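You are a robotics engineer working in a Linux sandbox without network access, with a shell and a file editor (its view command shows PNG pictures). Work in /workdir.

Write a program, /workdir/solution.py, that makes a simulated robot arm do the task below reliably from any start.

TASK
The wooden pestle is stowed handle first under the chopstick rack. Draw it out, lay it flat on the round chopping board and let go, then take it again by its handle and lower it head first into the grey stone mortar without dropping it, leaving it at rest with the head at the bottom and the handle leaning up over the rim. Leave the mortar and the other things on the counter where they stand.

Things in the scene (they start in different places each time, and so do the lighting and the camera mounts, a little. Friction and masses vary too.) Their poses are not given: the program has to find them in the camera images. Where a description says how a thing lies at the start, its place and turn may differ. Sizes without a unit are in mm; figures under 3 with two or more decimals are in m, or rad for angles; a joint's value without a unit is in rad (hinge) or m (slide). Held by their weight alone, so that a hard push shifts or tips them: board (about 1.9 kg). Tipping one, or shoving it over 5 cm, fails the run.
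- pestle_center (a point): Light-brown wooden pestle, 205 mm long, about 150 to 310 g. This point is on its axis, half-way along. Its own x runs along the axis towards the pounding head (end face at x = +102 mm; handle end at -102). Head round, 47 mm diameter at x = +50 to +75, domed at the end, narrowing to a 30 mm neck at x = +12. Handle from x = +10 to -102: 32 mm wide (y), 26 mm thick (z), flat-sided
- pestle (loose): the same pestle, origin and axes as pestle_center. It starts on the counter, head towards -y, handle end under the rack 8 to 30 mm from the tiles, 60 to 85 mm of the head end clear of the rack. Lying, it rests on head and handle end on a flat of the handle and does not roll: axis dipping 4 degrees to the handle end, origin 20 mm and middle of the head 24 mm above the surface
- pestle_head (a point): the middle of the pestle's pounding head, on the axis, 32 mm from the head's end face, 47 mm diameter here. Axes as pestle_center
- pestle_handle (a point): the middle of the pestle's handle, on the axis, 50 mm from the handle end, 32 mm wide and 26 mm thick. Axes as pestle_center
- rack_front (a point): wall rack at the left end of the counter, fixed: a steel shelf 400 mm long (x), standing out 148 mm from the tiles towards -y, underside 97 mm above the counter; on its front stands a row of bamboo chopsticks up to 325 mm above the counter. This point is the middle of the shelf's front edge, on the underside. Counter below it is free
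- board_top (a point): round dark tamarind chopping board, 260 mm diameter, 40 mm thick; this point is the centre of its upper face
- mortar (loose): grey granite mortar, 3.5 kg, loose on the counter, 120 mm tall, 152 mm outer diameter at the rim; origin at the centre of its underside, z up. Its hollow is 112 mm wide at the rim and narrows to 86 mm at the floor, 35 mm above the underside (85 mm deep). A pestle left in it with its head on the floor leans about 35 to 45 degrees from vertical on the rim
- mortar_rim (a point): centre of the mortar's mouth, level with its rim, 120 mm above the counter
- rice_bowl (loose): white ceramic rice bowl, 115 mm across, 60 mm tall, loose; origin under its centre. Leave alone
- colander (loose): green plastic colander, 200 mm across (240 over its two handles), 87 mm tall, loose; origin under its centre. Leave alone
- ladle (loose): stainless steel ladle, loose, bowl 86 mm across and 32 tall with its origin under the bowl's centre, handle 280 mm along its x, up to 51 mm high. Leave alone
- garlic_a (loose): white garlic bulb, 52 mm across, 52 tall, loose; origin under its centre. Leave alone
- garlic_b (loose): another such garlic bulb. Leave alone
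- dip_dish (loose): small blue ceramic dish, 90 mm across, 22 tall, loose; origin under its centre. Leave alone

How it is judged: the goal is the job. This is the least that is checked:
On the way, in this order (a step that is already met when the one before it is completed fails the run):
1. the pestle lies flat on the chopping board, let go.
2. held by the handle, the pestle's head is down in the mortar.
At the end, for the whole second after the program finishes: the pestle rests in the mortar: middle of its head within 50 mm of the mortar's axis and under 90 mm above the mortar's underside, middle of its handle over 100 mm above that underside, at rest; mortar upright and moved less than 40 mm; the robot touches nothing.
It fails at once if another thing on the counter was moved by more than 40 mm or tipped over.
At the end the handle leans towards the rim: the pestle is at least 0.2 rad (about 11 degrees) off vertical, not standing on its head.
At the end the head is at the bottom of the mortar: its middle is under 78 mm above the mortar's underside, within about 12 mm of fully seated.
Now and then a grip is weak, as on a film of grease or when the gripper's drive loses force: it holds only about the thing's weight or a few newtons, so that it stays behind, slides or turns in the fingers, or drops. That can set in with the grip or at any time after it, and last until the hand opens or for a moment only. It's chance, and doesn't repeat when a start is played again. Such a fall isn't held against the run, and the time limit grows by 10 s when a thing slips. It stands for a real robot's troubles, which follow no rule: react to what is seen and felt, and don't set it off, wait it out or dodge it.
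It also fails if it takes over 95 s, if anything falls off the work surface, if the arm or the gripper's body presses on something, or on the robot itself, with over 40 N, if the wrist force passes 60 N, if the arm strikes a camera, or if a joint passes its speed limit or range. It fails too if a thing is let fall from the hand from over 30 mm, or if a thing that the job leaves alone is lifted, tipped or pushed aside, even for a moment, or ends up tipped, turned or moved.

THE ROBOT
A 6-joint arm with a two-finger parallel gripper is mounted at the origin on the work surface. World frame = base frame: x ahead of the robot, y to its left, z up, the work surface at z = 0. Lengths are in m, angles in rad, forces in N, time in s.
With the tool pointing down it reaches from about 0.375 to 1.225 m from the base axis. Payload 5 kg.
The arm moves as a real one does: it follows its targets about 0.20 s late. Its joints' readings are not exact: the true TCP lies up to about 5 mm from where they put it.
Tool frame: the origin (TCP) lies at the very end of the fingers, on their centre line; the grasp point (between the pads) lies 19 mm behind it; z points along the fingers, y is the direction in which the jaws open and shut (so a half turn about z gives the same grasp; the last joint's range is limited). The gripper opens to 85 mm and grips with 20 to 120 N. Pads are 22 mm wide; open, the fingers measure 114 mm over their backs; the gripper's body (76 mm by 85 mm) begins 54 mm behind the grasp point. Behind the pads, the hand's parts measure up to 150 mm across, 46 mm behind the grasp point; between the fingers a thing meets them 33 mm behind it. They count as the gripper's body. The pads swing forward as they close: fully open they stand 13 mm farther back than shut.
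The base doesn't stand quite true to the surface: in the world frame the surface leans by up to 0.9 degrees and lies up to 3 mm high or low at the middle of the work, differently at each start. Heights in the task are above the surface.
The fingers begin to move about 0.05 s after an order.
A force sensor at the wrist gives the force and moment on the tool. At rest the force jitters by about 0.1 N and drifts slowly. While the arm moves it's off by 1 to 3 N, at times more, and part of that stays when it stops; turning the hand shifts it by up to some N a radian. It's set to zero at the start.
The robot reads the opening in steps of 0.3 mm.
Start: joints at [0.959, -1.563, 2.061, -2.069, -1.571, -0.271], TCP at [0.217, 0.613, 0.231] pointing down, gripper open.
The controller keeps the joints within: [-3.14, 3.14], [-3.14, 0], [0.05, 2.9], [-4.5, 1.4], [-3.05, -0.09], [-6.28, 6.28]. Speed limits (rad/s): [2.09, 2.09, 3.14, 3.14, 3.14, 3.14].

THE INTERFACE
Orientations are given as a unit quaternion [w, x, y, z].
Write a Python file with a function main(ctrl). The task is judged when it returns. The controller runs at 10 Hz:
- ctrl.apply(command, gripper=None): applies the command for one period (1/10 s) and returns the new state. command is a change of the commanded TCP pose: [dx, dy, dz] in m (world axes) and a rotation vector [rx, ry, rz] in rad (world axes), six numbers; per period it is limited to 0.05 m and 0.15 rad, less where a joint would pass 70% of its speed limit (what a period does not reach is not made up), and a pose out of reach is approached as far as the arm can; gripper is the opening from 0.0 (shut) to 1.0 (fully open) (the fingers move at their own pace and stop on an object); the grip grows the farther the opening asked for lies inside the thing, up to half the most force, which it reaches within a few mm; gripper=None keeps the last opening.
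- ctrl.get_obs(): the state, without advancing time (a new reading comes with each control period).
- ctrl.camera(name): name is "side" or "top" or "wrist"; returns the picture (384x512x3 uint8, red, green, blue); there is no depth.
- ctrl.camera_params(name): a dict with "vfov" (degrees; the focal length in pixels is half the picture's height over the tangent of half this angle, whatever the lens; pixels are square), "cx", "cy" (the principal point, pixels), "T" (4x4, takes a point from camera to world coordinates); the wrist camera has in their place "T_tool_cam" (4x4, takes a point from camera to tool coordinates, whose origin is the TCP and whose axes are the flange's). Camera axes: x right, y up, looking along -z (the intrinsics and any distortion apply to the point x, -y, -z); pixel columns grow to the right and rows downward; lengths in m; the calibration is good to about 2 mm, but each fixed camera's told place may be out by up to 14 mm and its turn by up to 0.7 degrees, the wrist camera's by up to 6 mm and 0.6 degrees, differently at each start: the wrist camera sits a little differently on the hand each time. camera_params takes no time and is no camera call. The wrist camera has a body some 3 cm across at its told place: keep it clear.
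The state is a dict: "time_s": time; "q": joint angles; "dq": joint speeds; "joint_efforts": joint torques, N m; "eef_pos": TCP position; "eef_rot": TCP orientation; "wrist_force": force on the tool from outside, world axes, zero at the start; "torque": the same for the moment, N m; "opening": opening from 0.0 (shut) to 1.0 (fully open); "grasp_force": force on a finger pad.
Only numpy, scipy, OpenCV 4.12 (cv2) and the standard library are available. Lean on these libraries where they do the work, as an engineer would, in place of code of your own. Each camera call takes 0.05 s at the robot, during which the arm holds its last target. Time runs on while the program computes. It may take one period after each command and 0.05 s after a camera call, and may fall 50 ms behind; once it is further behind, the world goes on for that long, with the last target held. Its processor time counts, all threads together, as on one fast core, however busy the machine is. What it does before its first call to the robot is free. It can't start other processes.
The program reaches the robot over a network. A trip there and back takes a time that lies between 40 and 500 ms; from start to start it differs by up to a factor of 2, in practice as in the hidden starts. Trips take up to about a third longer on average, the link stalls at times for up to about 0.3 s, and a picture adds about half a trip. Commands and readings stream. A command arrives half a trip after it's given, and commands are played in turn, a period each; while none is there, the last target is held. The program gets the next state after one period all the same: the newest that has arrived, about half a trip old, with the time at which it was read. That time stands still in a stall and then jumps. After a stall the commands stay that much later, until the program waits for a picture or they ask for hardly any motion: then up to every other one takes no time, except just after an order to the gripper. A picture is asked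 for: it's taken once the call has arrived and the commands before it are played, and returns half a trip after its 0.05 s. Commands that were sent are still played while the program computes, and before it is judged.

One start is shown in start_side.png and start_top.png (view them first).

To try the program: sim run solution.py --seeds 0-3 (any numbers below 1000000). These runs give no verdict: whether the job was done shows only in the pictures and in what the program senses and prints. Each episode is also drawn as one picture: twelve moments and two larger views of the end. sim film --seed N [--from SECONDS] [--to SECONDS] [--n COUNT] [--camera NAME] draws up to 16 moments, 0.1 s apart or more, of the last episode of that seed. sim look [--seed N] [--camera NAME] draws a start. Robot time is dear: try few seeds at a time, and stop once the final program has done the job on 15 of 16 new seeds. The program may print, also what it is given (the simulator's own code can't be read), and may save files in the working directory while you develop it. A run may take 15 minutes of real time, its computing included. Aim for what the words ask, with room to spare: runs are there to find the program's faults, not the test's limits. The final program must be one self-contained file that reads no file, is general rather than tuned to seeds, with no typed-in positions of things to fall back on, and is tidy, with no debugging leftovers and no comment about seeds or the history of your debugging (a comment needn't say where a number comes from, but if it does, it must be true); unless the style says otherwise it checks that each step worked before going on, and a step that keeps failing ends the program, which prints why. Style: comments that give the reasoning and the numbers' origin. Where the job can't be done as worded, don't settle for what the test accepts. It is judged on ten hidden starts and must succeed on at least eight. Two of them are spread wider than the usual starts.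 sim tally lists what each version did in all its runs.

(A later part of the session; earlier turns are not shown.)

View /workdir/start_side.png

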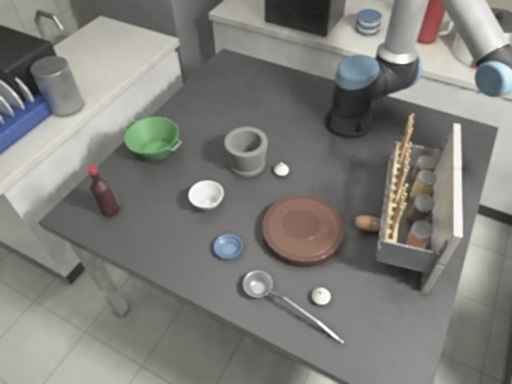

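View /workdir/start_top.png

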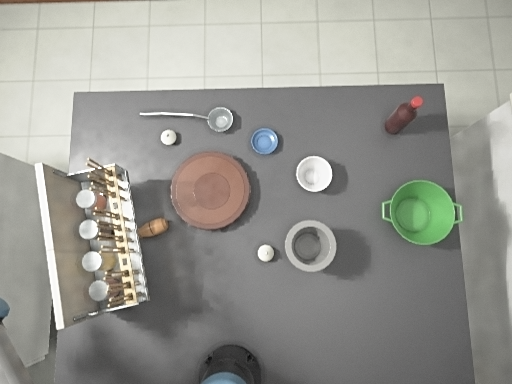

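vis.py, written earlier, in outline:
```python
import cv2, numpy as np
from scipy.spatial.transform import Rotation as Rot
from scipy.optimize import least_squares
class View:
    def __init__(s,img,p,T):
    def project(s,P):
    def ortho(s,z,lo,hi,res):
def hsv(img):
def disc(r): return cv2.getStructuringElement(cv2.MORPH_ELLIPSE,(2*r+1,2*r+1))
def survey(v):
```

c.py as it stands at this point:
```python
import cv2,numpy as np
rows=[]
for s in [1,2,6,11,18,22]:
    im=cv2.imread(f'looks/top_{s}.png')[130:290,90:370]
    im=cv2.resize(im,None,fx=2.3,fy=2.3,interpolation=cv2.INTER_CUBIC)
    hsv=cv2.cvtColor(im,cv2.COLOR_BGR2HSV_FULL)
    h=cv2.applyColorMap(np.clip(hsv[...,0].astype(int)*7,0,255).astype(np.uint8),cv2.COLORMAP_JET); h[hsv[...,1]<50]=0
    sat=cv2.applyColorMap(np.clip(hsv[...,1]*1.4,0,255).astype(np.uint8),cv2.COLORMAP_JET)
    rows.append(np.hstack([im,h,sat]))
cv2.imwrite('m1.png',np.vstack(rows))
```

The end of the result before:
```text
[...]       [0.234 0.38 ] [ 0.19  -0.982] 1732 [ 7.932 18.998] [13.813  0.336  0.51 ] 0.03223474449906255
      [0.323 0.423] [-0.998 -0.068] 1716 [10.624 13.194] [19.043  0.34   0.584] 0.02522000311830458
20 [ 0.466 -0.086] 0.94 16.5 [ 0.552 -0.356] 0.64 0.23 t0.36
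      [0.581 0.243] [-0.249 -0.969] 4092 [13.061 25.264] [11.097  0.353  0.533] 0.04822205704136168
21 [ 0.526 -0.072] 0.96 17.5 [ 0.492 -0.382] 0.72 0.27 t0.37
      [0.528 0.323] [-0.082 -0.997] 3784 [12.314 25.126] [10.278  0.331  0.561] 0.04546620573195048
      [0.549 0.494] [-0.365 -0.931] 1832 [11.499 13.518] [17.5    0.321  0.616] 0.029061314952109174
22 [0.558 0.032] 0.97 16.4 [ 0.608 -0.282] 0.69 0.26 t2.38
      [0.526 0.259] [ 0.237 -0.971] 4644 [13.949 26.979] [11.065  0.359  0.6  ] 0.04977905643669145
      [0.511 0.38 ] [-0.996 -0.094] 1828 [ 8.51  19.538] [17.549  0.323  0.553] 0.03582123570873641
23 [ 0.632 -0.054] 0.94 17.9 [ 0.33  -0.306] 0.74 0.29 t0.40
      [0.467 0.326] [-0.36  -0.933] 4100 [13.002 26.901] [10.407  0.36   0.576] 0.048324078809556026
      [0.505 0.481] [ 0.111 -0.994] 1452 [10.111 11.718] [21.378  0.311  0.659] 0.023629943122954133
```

```bash
cd /workdir; cat vis.py | sed '/^if __name__/,$d' > p1.py; cat >> p1.py <<'E'
import pickle,time
cv2.setNumThreads(1)
def tool(psi,tilt):
    return Rot.from_euler('z',psi)*Rot.from_euler('y',tilt)*Rot.from_euler('x',np.pi)
def main(ctrl):
    np.set_printoptions(precision=4,suppress=True,linewidth=200)
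    L=[];S=[]
    o=ctrl.get_obs(); st={'p':o['eef_pos'].copy(),'R':Rot.from_quat(o['eef_rot'],scalar_first=True)}
    def step(p,R,g=None):
        o=ctrl.apply(np.r_[p-st['p'],(R*st['R'].inv()).as_rotvec()],g); st['p']=p;st['R']=R; S.append((o,p,R.as_matrix())); return o
    def move(p,R,v=.3,w=1.):
        p=np.array(p,float);p0,R0=st['p'],st['R'];rv=(R*R0.inv()).as_rotvec()
        n=int(max(np.linalg.norm(p-p0)/v,np.linalg.norm(rv)/w)*15)+3
        for i in range(1,n+1):
            s=i/n;s=s*s*(3-2*s);step(p0+s*(p-p0),Rot.from_rotvec(rv*s)*R0)
    def wait(n,g=None):
        for i in range(n): o=step(st['p'],st['R'],g)
        return o
    def snap(tag,n='wrist'):
        im=ctrl.camera(n);o=ctrl.get_obs();L.append((tag,n,im,ctrl.camera_params(n),o));print(tag,o['time_s'],o['eef_pos']-st['p'],o['wrist_force'],o['torque']);return im
    p=ctrl.camera_params('top'); b,bs,bh,m,ms,_,c=survey(View(snap('top','top'),p,p['T']))
    snap('start')
    c=min([x for x in c if 3000<x[2]<5500],key=lambda x:x[0][1]); u=np.r_[c[1],0]; head=np.r_[c[0]+c[1]*(c[5]-.034),.024]; psi=np.arctan2(u[1],u[0])
    print(b,m,head,psi)
    move([.25,.58,.45],st['R'])
    move([.45,.05,.42],tool(-.3,0))
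    move(np.r_[b+[0,.03],.24],tool(-np.pi/2,0));wait(4);snap('board')
    R=tool(psi,np.radians(35));z=R.apply([0,0,1])
    move(head-z*.17,R);wait(4);snap('far')
    move(head-z*.07,R);wait(4);snap('near')
    move(head-z*.17,R)
    move(np.r_[m+[0,.04],.24],tool(-np.pi/2,0));wait(4);snap('mortar')
    move(np.r_[b+[0,.06],.16],tool(-np.pi/2,-np.radians(25)));wait(4);snap('board2')
    wait(10,0.);snap('shut')
    move(np.r_[b,.06],tool(-np.pi/2,0));f0=wait(6)['wrist_force']
    for i in range(45):
        o=step(st['p']-[0,0,.001],st['R']);print('%.2f %.4f %.4f'%(o['time_s'],st['p'][2],o['eef_pos'][2]),o['wrist_force']-f0)
        if o['wrist_force'][2]-f0[2]>3:break
    for i in range(6):
        o=wait(1);print('%.2f %.4f %.4f'%(o['time_s'],st['p'][2],o['eef_pos'][2]),o['wrist_force']-f0)
    move(np.r_[b,.07],st['R'])
    pickle.dump((L,S),open(f'/workdir/log/p1_{time.time_ns()}.pk','wb'))
E
sim run p1.py --seeds 1-2
```

```text
seed 1: stopped at 32.45 s: the force at the wrist passed 60 N (32.45 s, 9.43 s of it while the program computed)
  peaks (forces smoothed over 0.04 s; joint_speed as a share of its limit): {'wrist_N': 61.15, 'joint_speed': 0.32}
  printed:
    top 0.1917 [0. 0. 0.] [ 0.0362 -0.0385 -0.0822] [-0.0006 -0.0074 -0.0015]
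    start 9.9167 [-0. -0. -0.] [-0.1634 -0.1279  0.0427] [ 0.0033 -0.005  -0.0079]
    [0.56  0.068] [ 0.502 -0.224] [0.5191 0.2764 0.024 ] -1.205591799442348
    board 17.3417 [-0.  0.  0.] [-0.765   0.7373 -0.184 ] [-0.0034  0.001  -0.0171]
    far 19.3417 [-0. -0.  0.] [-0.5194  0.1804  0.0032] [-1.1143 -0.4195  0.0162]
    near 20.8417 [ 0.     -0.      0.0001] [-0.5327 -0.1098  0.5474] [-1.1135 -0.4075 -0.0038]
    mortar 24.55 [ 0.  0. -0.] [-0.4634  1.0388 -0.1749] [-0.0229  0.015  -0.016 ]
    board2 27.15 [-0.     -0.0001  0.    ] [-0.6154  0.6132 -0.2207] [ 0.8638 -0.0151 -0.0209]
    shut 28.4833 [-0. -0.  0.] [-0.6091  0.6953 -0.2187] [ 0.8749 -0.0049 -0.0269]
    30.07 0.0590 0.0601 [-0.1597 -0.0052  0.3998]
    30.18 0.0580 0.0600 [-0.4241  0.1377 -0.0093]
    30.28 0.0570 0.0600 [-0.2099 -0.0535  0.3979]
    30.38 0.0560 0.0595 [-0.1129  0.2438  0.5837]
    30.48 0.0550 0.0586 [0.1435 0.4315 0.2795]
    30.58 0.0540 0.0577 [0.2792 0.3218 0.7104]
    30.67 0.0530 0.0569 [-0.0908  0.4786  0.3504]
    30.78 0.0520 0.0557 [-0.3757  0.3902  0.656 ]
    30.88 0.0510 0.0547 [0.0321 0.1771 0.7543]
    30.98 0.0500 0.0537 [ 0.2675 -0.1955  0.3627]
    31.08 0.0490 0.0527 [0.1832 0.2551 0.1021]
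    31.18 0.0480 0.0517 [0.0134 0.3087 0.3634]
    31.28 0.0470 0.0507 [-0.1401 -0.1447  0.5281]
    31.38 0.0460 0.0497 [-0.1599 -0.324   0.5322]
    31.48 0.0450 0.0488 [-0.0148  0.0882  0.5288]
    31.58 0.0440 0.0477 [-0.2276 -0.0942  0.271 ]
    31.68 0.0430 0.0468 [-0.239   0.138   0.0736]
    31.77 0.0420 0.0458 [-0.1665  0.0368  0.299 ]
    31.88 0.0410 0.0447 [-0.5376 -0.0153  0.3783]
    31.97 0.0400 0.0439 [-0.3566  0.4794  0.3407]
    32.08 0.0390 0.0428 [-0.3897  0.3207  0.1286]
    32.18 0.0380 0.0418 [-7.1891  1.1608 16.7958]
    32.28 0.0380 0.0415 [-11.5455   1.9715  36.3937]
seed 2: stopped at 26.95 s: the force at the wrist passed 60 N (26.95 s, 1.85 s of it while the program computed)
  peaks (forces smoothed over 0.04 s; joint_speed as a share of its limit): {'wrist_N': 61.37, 'joint_speed': 0.46}
  printed:
    top 0.275 [0. 0. 0.] [-0.2542  0.102   0.1492] [-0.003   0.0026  0.0082]
    start 2.55 [ 0. -0.  0.] [ 0.0989 -0.0856 -0.0883] [-0.0036  0.0009  0.0098]
    [0.512 0.022] [ 0.53  -0.302] [0.4592 0.2708 0.024 ] -2.343106828032659
    board 10.125 [0. 0. 0.] [-0.3704 -0.1401  0.1991] [-0.0028  0.0021  0.0015]
    far 12.6833 [ 0. -0.  0.] [-0.2764 -0.1571  0.0589] [-0.8549  0.8287  0.0049]
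    near 14.3167 [-0. -0.  0.] [-0.1181  0.3653  0.0658] [-0.8532  0.8228  0.003 ]
    mortar 18.6333 [ 0.      0.0001 -0.    ] [-0.3135  0.2915 -0.1705] [-0.0195  0.0136  0.0045]
    board2 21.5333 [ 0. -0.  0.] [-0.2291  0.0042 -0.0594] [ 0.8585  0.0032 -0.0016]
    shut 22.9583 [ 0. -0. -0.] [-0.5745 -0.0916 -0.2446] [0.8521 0.0036 0.0018]
    24.56 0.0590 0.0602 [0.0518 0.0339 0.0701]
    24.65 0.0580 0.0601 [-0.2116 -0.1115 -0.0298]
    24.76 0.0570 0.0600 [-0.2707  0.0619  0.0264]
    24.86 0.0560 0.0599 [-0.2426 -0.0475  0.2114]
    24.96 0.0550 0.0594 [ 0.0681  0.2019 -0.1776]
    25.06 0.0540 0.0586 [-0.279   0.0626 -0.1957]
    25.06 0.0530 0.0586 [-0.279   0.0626 -0.1957]
    25.26 0.0520 0.0566 [ 0.0924  0.1396 -0.4363]
    25.35 0.0510 0.0558 [-0.547   0.023  -0.7681]
    25.45 0.0500 0.0552 [-0.4023  0.2142 -0.5813]
    25.54 0.0490 0.0545 [-0.5174  0.081   0.1117]
    25.66 0.0480 0.0535 [-0.2176  0.0818  0.3759]
    25.76 0.0470 0.0525 [ 0.092  -0.0749 -0.0556]
    25.84 0.0460 0.0517 [-0.1801  0.2997 -0.1954]
    25.94 0.0450 0.0507 [-0.1612  0.0161 -0.0034]
    26.05 0.0440 0.0496 [0.0245 0.4105 0.1772]
    26.15 0.0430 0.0486 [-0.0814  0.1342 -0.326 ]
    26.24 0.0420 0.0477 [-0.1166  0.0122 -0.1633]
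    26.35 0.0410 0.0466 [-0.2223 -0.0316 -0.243 ]
    26.45 0.0400 0.0456 [-0.4031 -0.1779 -0.2937]
    26.56 0.0390 0.0445 [-0.4291 -0.2374 -0.2775]
    26.65 0.0380 0.0436 [-0.3704 -0.3261 -0.1283]
    26.73 0.0370 0.0428 [-4.9767  1.0783 13.596 ]
seed 1 drawn, picture: /workdir/pics/film_4_1.png
seed 2 drawn, picture: /workdir/pics/film_4_2.png
2 run
```

```bash
cd /workdir; python3 - <<'E'
s=open('p1.py').read()
a=s.index("    move(np.r_[b,.06]"); b=s.index("    pickle.dump((L,S)")
s=s[:a]+s[b:]
s=s.replace("move([.45,.05,.42],tool(-.3,0))","move([.45,.05,.42],tool(-.3,0))")
s=s.replace("def main(ctrl):","def main(ctrl):\n    import os\n    t=os.times();p=dict(vfov=54,cx=256,cy=192);T=np.eye(4);T[2,3]=1.2\n    for i in range(3):\n        survey(View(np.random.randint(0,255,(384,512,3),dtype=np.uint8),p,T));t2=os.times();print('warm',t2[0]-t[0],t2[1]-t[1]);t=t2")
open('p1.py','w').write(s)
E
sim run p1.py --seeds 1-2
cat > show.py <<'E'
import pickle,glob,cv2,numpy as np,sys
rows=[]
for f in sorted(glob.glob('log/p1*'))[-2:]:
    L,S=pickle.load(open(f,'rb'))
    ims=[l[2][...,::-1] for l in L[2:]]
    rows+= [np.hstack(ims[:3]),np.hstack(ims[3:6])]
cv2.imwrite('m1.png',cv2.resize(np.vstack(rows),None,fx=1.3,fy=1.3))
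E
python3 show.py
```

View /workdir/m1.png

```text
seed 1: ran (22.19 s, 1.78 s of it while the program computed)
  peaks (forces smoothed over 0.04 s; joint_speed as a share of its limit): {'wrist_N': 0.81, 'joint_speed': 0.31}
  printed:
    warm 0.32 5.97
    warm 0.36 0.020000000000000462
    warm 0.4099999999999999 0.040000000000000036
    top 0.1917 [0. 0. 0.] [ 0.0362 -0.0385 -0.0822] [-0.0006 -0.0074 -0.0015]
    start 2.2 [-0. -0. -0.] [ 0.0191 -0.0905  0.1286] [ 0.0032 -0.0025  0.0049]
    [0.56  0.068] [ 0.502 -0.224] [0.5191 0.2764 0.024 ] -1.205591799442348
    board 9.6083 [-0. -0.  0.] [-0.68    0.9703  0.1652] [-0.0061  0.0108 -0.0103]
    far 11.6167 [-0. -0.  0.] [-0.5536  0.2641 -0.0051] [-1.1148 -0.4032  0.0044]
    near 13.1083 [ 0.     -0.0001  0.0001] [-0.502   0.4745  0.29  ] [-1.1155 -0.4009  0.0119]
    mortar 16.8333 [-0.  0. -0.] [-0.7381  0.843  -0.1716] [-0.0173  0.0256 -0.0118]
    board2 19.425 [-0.     -0.0001  0.    ] [-0.3149  0.7307 -0.0457] [ 0.8552  0.0015 -0.0267]
    shut 20.725 [ 0. -0. -0.] [-0.5765  0.4634 -0.2074] [ 0.8681 -0.0078 -0.0247]
seed 2: ran (23.92 s, 1.48 s of it while the program computed)
  peaks (forces smoothed over 0.04 s; joint_speed as a share of its limit): {'wrist_N': 1.84, 'joint_speed': 0.46}
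  printed:
    numpy/_core/fromnumeric.py:3860: RuntimeWarning: Mean of empty slice.
      return _methods._mean(a, axis=axis, dtype=dtype,
    numpy/_core/_methods.py:144: RuntimeWarning: invalid value encountered in divide
      ret = ret.dtype.type(ret / rcount)
    warm 0.32 6.16
    warm 0.37 0.03000000000000025
    warm 0.3999999999999999 0.08000000000000007
    top 0.275 [0. 0. 0.] [-0.2542  0.102   0.1492] [-0.003   0.0026  0.0082]
    start 2.0167 [ 0. -0.  0.] [-0.1078 -0.0681  0.0778] [-0.0121  0.0109 -0.003 ]
    [0.512 0.022] [ 0.53  -0.302] [0.4592 0.2708 0.024 ] -2.343106828032659
    board 9.6 [ 0.  0. -0.] [-0.3652 -0.3723 -0.0086] [-0.0121  0.0018  0.002 ]
    far 12.1333 [ 0. -0.  0.] [ 0.0248 -0.0275 -0.017 ] [-0.8529  0.8376  0.0195]
    near 13.775 [-0. -0.  0.] [-0.0301  0.2508  0.0936] [-0.8602  0.8134  0.0064]
    mortar 18.1333 [-0.      0.0001 -0.    ] [-0.2813  0.1088 -0.0204] [-0.0279  0.0108  0.0018]
    board2 20.9417 [ 0.     -0.0001 -0.    ] [-0.4856 -0.1124 -0.1776] [ 0.8555 -0.0026  0.0065]
    shut 22.375 [ 0. -0.  0.] [-0.3655 -0.1778 -0.23  ] [0.8461 0.007  0.0096]
seed 1 drawn, picture: /workdir/pics/film_6_1.png
seed 2 drawn, picture: /workdir/pics/film_6_2.png
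2 run
```

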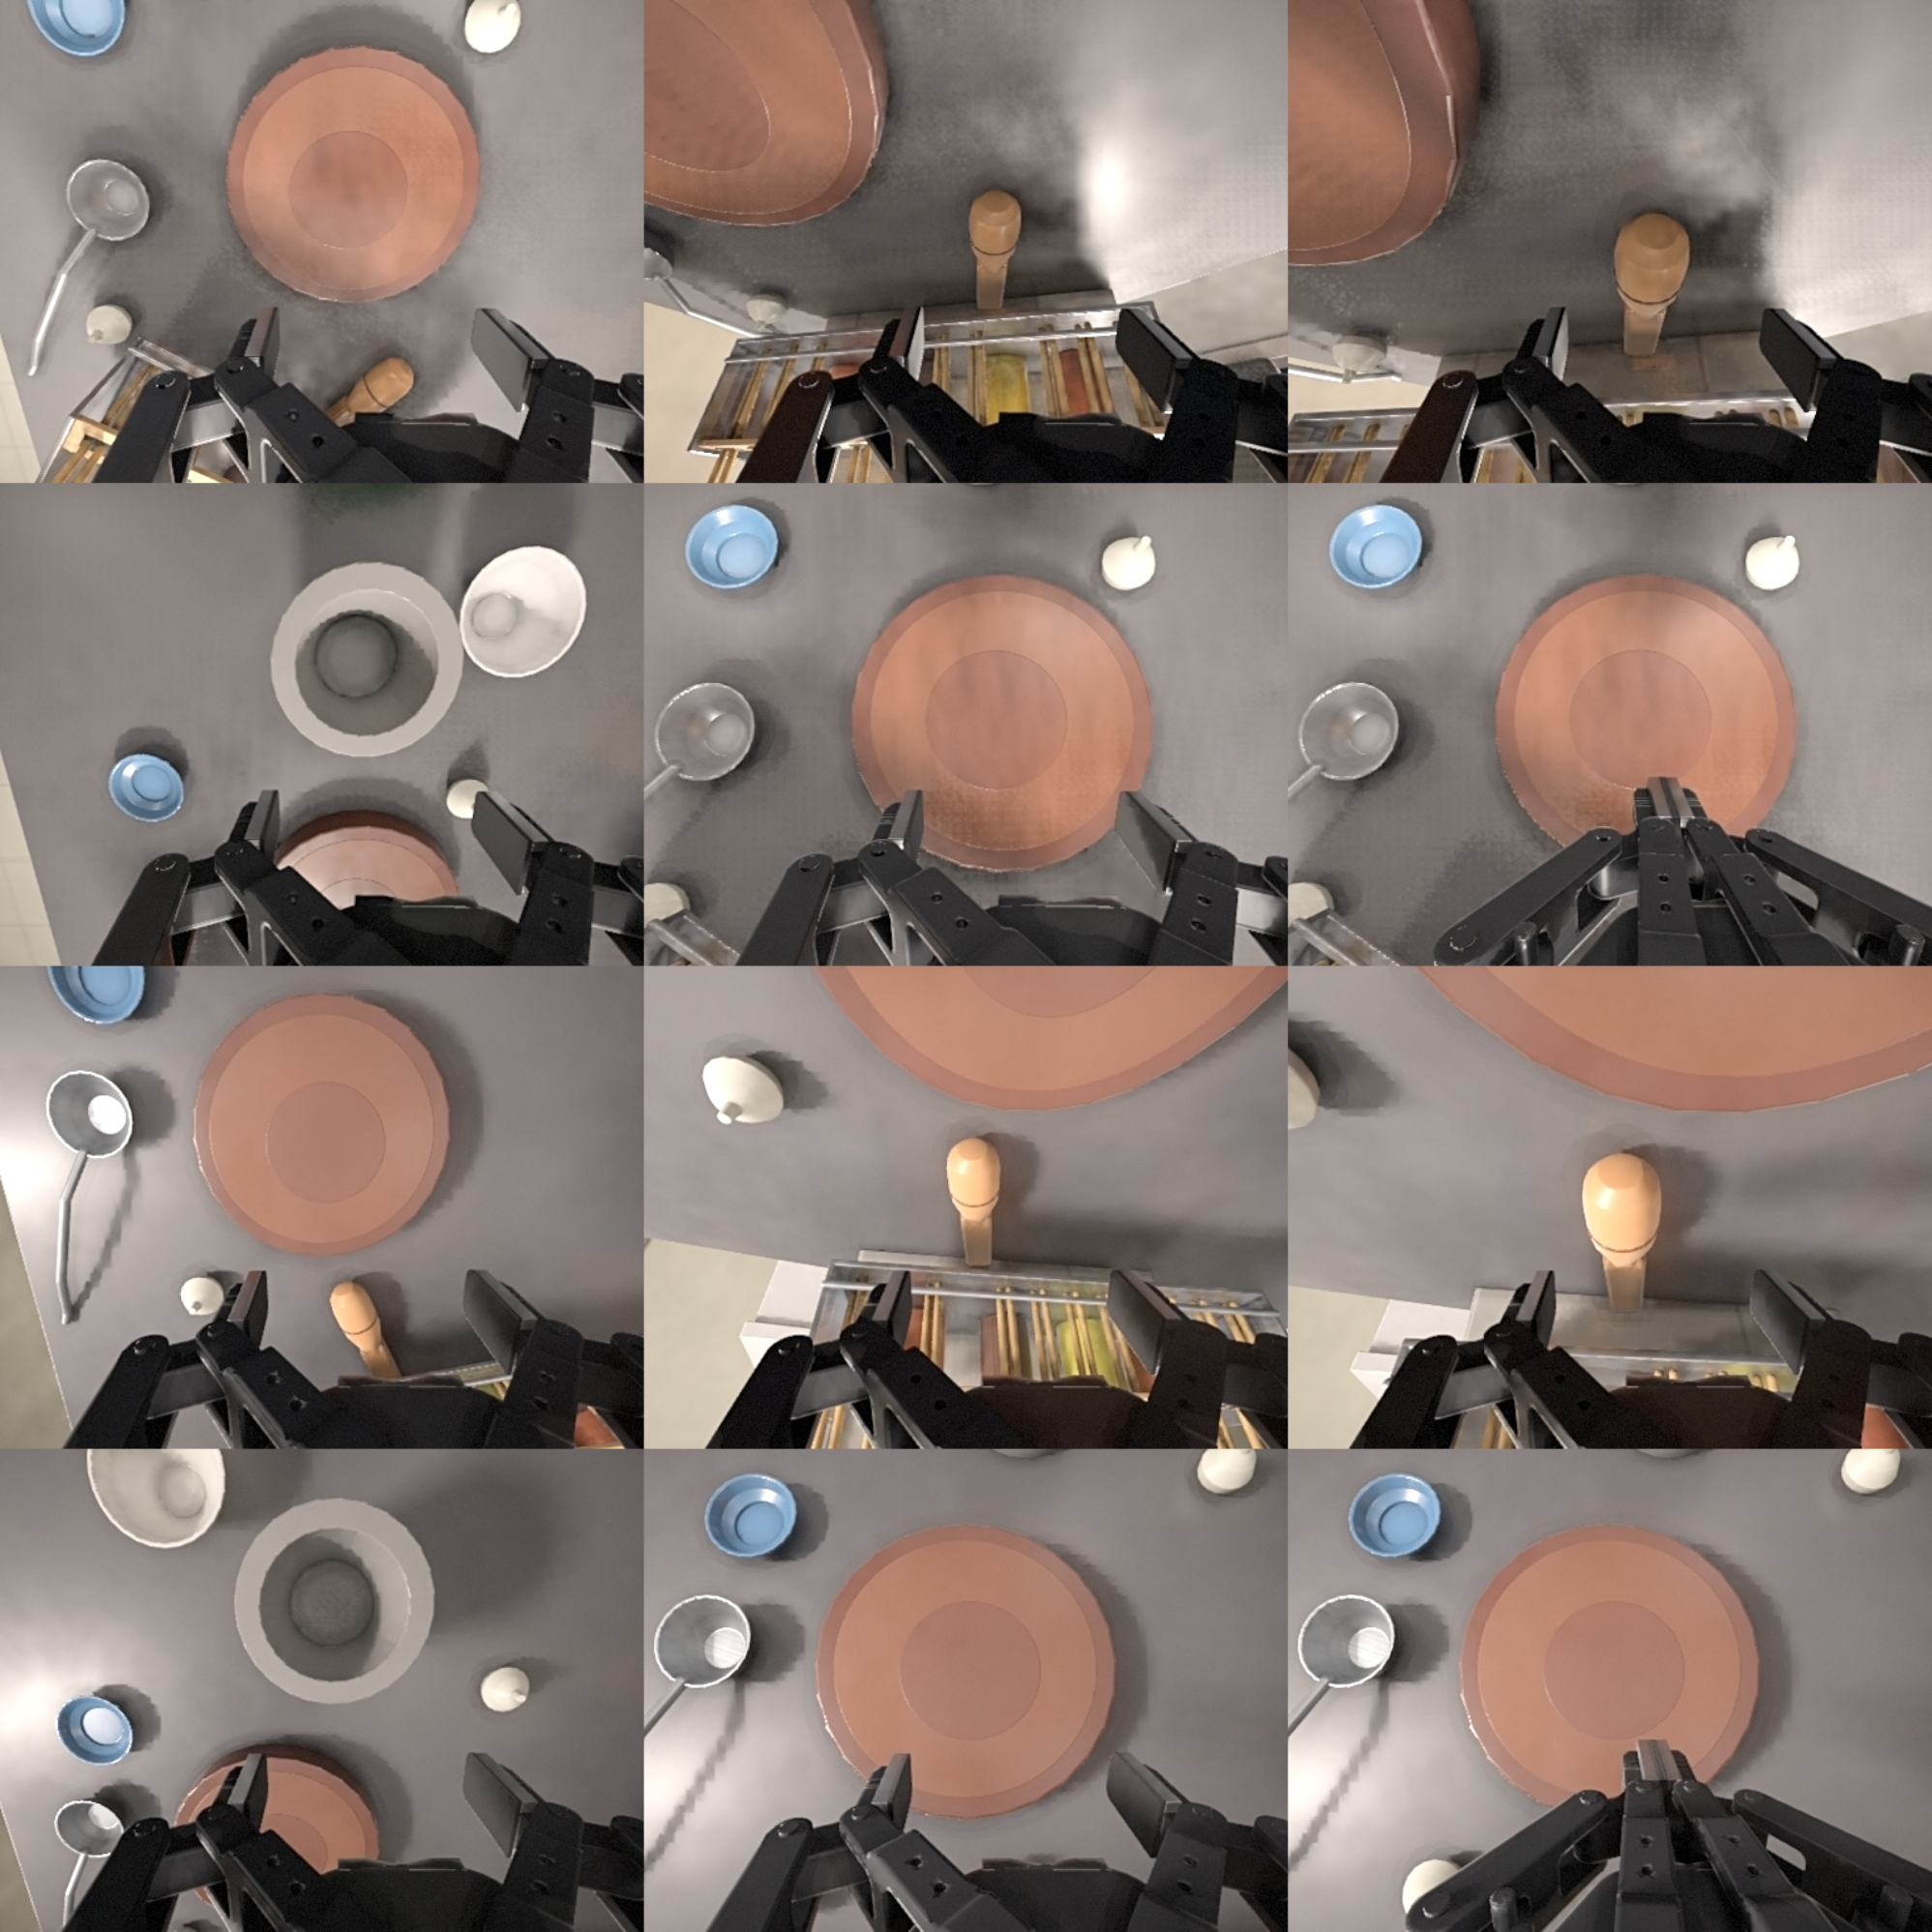

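```bash
cd /workdir; cat > c.py <<'E'
import pickle,glob
from vis import *
rows=[]
for f in sorted(glob.glob('log/p1*'))[-2:]:
    L,S=pickle.load(open(f,'rb')); D={l[0]:l for l in L}; print(f,L[1][4]['time_s'])
    r=[]
    for tag in ['board2','shut']:
        _,_,im,p,o=D[tag]; v=View(im,p,p['T_tool_cam']); print(o['opening'])
        x0,x1=(170,430) if tag!='shut' else (260,340)
        big=cv2.resize((255*(im[220:340,x0:x1,::-1]/255.)**.7).astype(np.uint8),None,fx=6,fy=6,interpolation=cv2.INTER_CUBIC)
        g,z=(.0425,-.013) if tag!='shut' else (0,0)
        for s in (-1,1):
            P=[[.011,s*g,z-.0375],[.011,s*(g+.0075),z-.0375],[.011,s*(g+.0075),z],[.011,s*g,z],[.011,s*g,z-.0375],[-.011,s*g,z-.0375],[-.011,s*g,z],[.011,s*g,z]]
            cv2.polylines(big,[((v.project(P)-[x0,220]+.5)*6).astype(np.int32)],False,(0,255,0))
        r.append(big)
    rows.append(np.hstack(r))
cv2.imwrite('m1.png',np.vstack(rows))
rows=[]
for f in sorted(glob.glob('log/p1*'))[-2:]:
    L,S=pickle.load(open(f,'rb')); D={l[0]:l for l in L}
    im=D['near'][2][130:310,200:340]; h=hsv(im)
    big=lambda a:cv2.resize(a,None,fx=4,fy=4,interpolation=cv2.INTER_CUBIC)
    rows.append(np.hstack([big(im[...,::-1]),big(cv2.applyColorMap(np.clip(h[...,0]*6,0,255).astype(np.uint8),2)),big(cv2.applyColorMap(np.clip(h[...,1]*400,0,255).astype(np.uint8),2))]))
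cv2.imwrite('m2.png',np.vstack(rows))
E
python3 c.py
```

View /workdir/m1.png

View /workdir/m2.png

```text
log/p1_1799223434131654758.pk 2.0167
0.9992974238875876
0.0
log/p1_1799223452209938311.pk 2.2
0.9992974238875876
0.0
```

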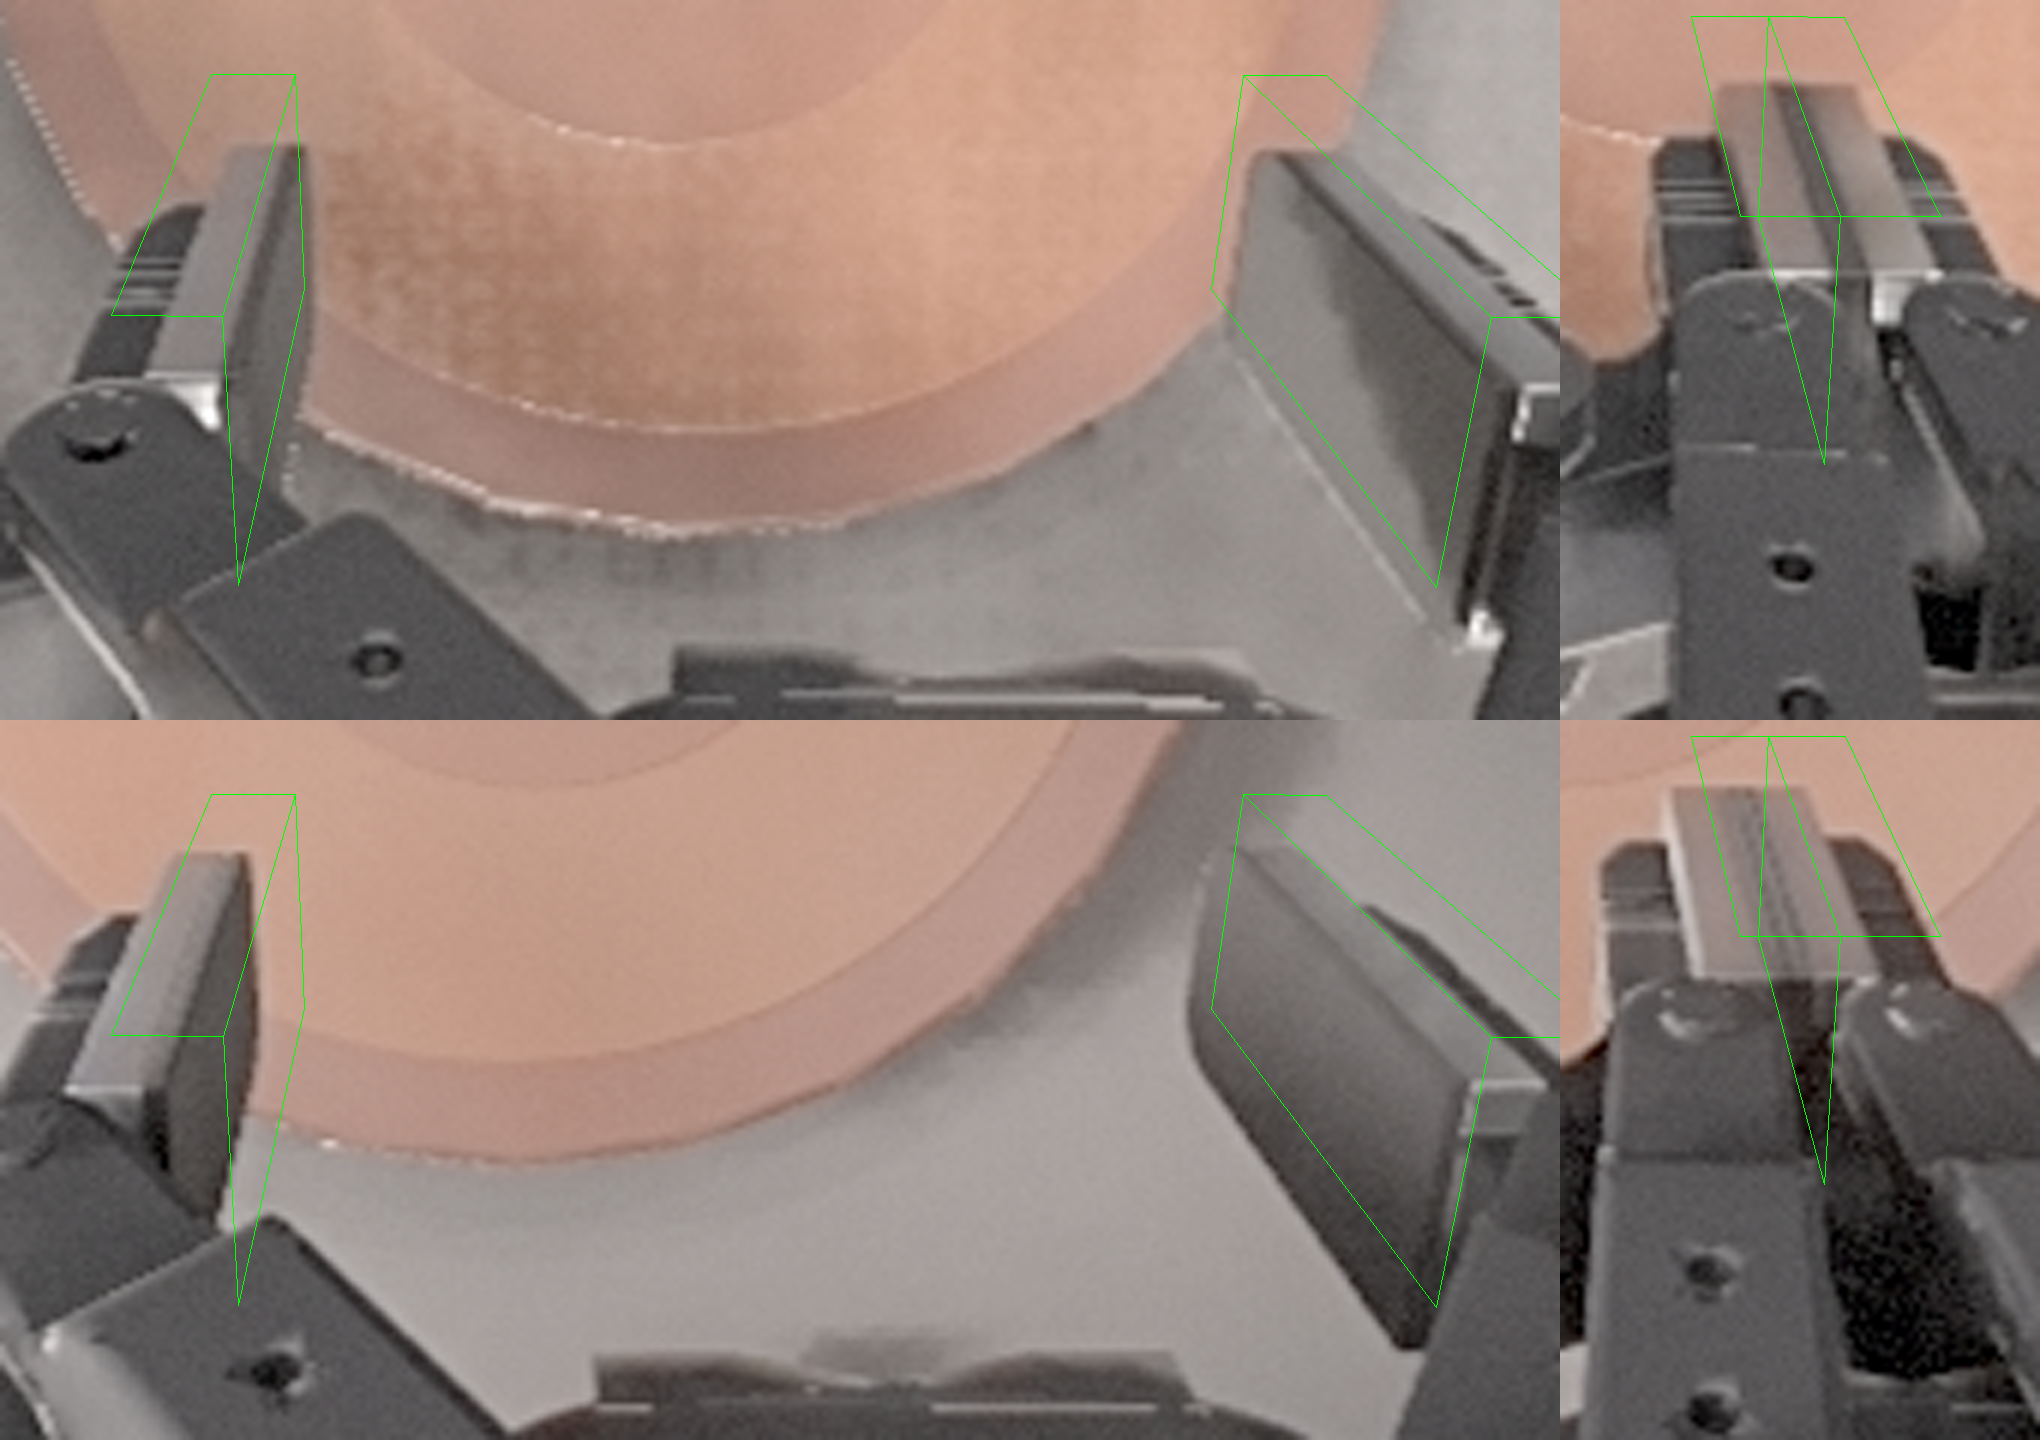

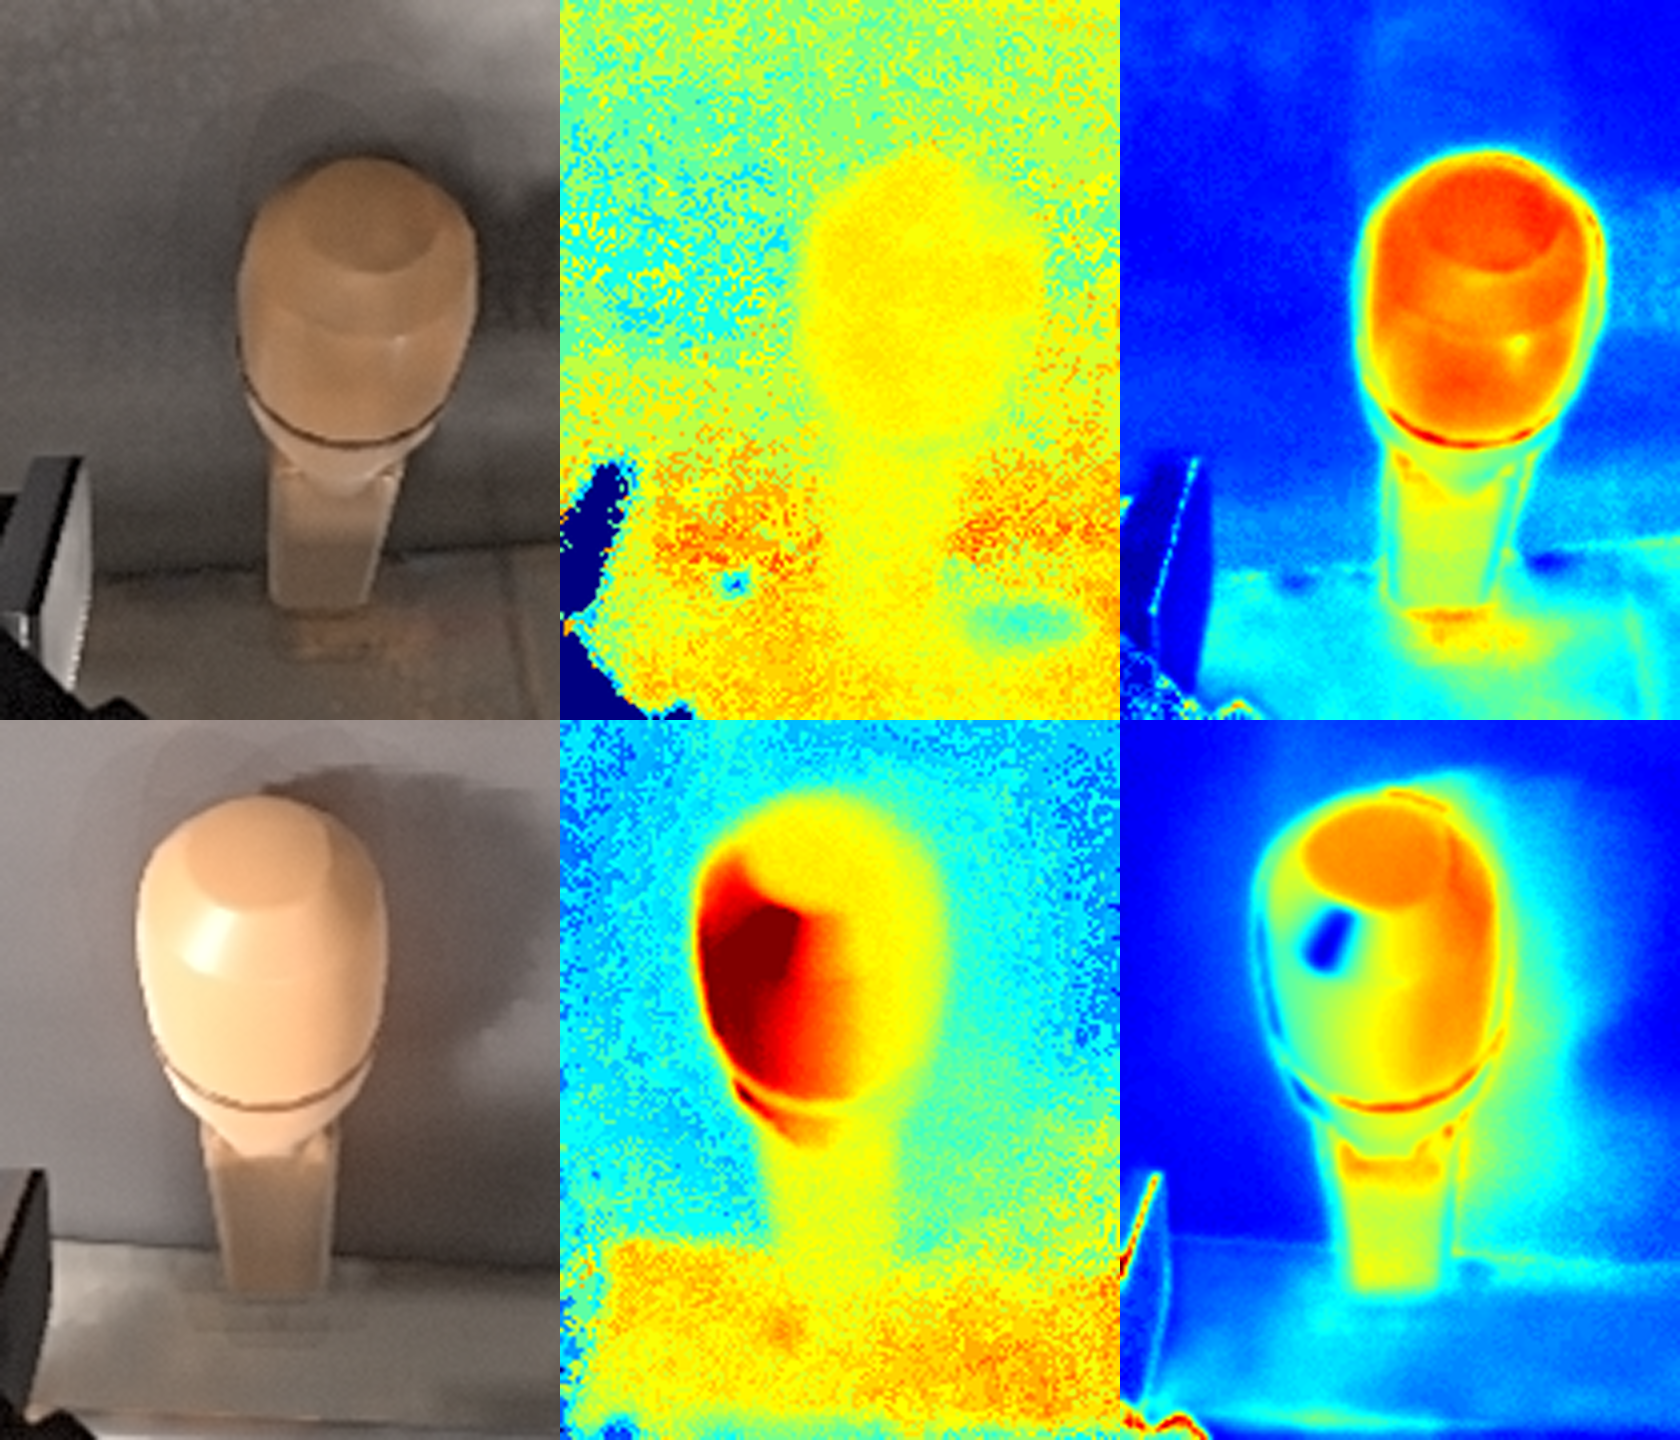

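```bash
cd /workdir; for s in $(seq 0 15); do f=$(sim look --seed $s --camera wrist | awk '{print $2}'); cp $f looks/wrist_$s.png; done
cat > c.py <<'E'
import pickle,glob
from vis import *
p=pickle.load(open(sorted(glob.glob('log/p0*'))[0],'rb'))['wrist'][0]
r=[]
for k in range(16):
    im=cv2.imread(f'looks/wrist_{k}.png'); v=View(im,p,p['T_tool_cam']); x0,x1=170,430
    big=cv2.resize((255*(im[210:330,x0:x1]/255.)**.7).astype(np.uint8),None,fx=2,fy=2,interpolation=cv2.INTER_CUBIC)
    g,z=(.0425,-.013)
    for s in (-1,1):
        P=[[.011,s*g,z-.0375],[.011,s*(g+.0075),z-.0375],[.011,s*(g+.0075),z],[.011,s*g,z],[.011,s*g,z-.0375],[-.011,s*g,z-.0375],[-.011,s*g,z],[.011,s*g,z]]
        cv2.polylines(big,[((v.project(P)-[x0,210]+.5)*2).astype(np.int32)],False,(0,255,0))
    r.append(big)
cv2.imwrite('m1.png',np.vstack([np.hstack(r[i:i+4]) for i in range(0,16,4)]))
E
python3 c.py
```

View /workdir/m1.png

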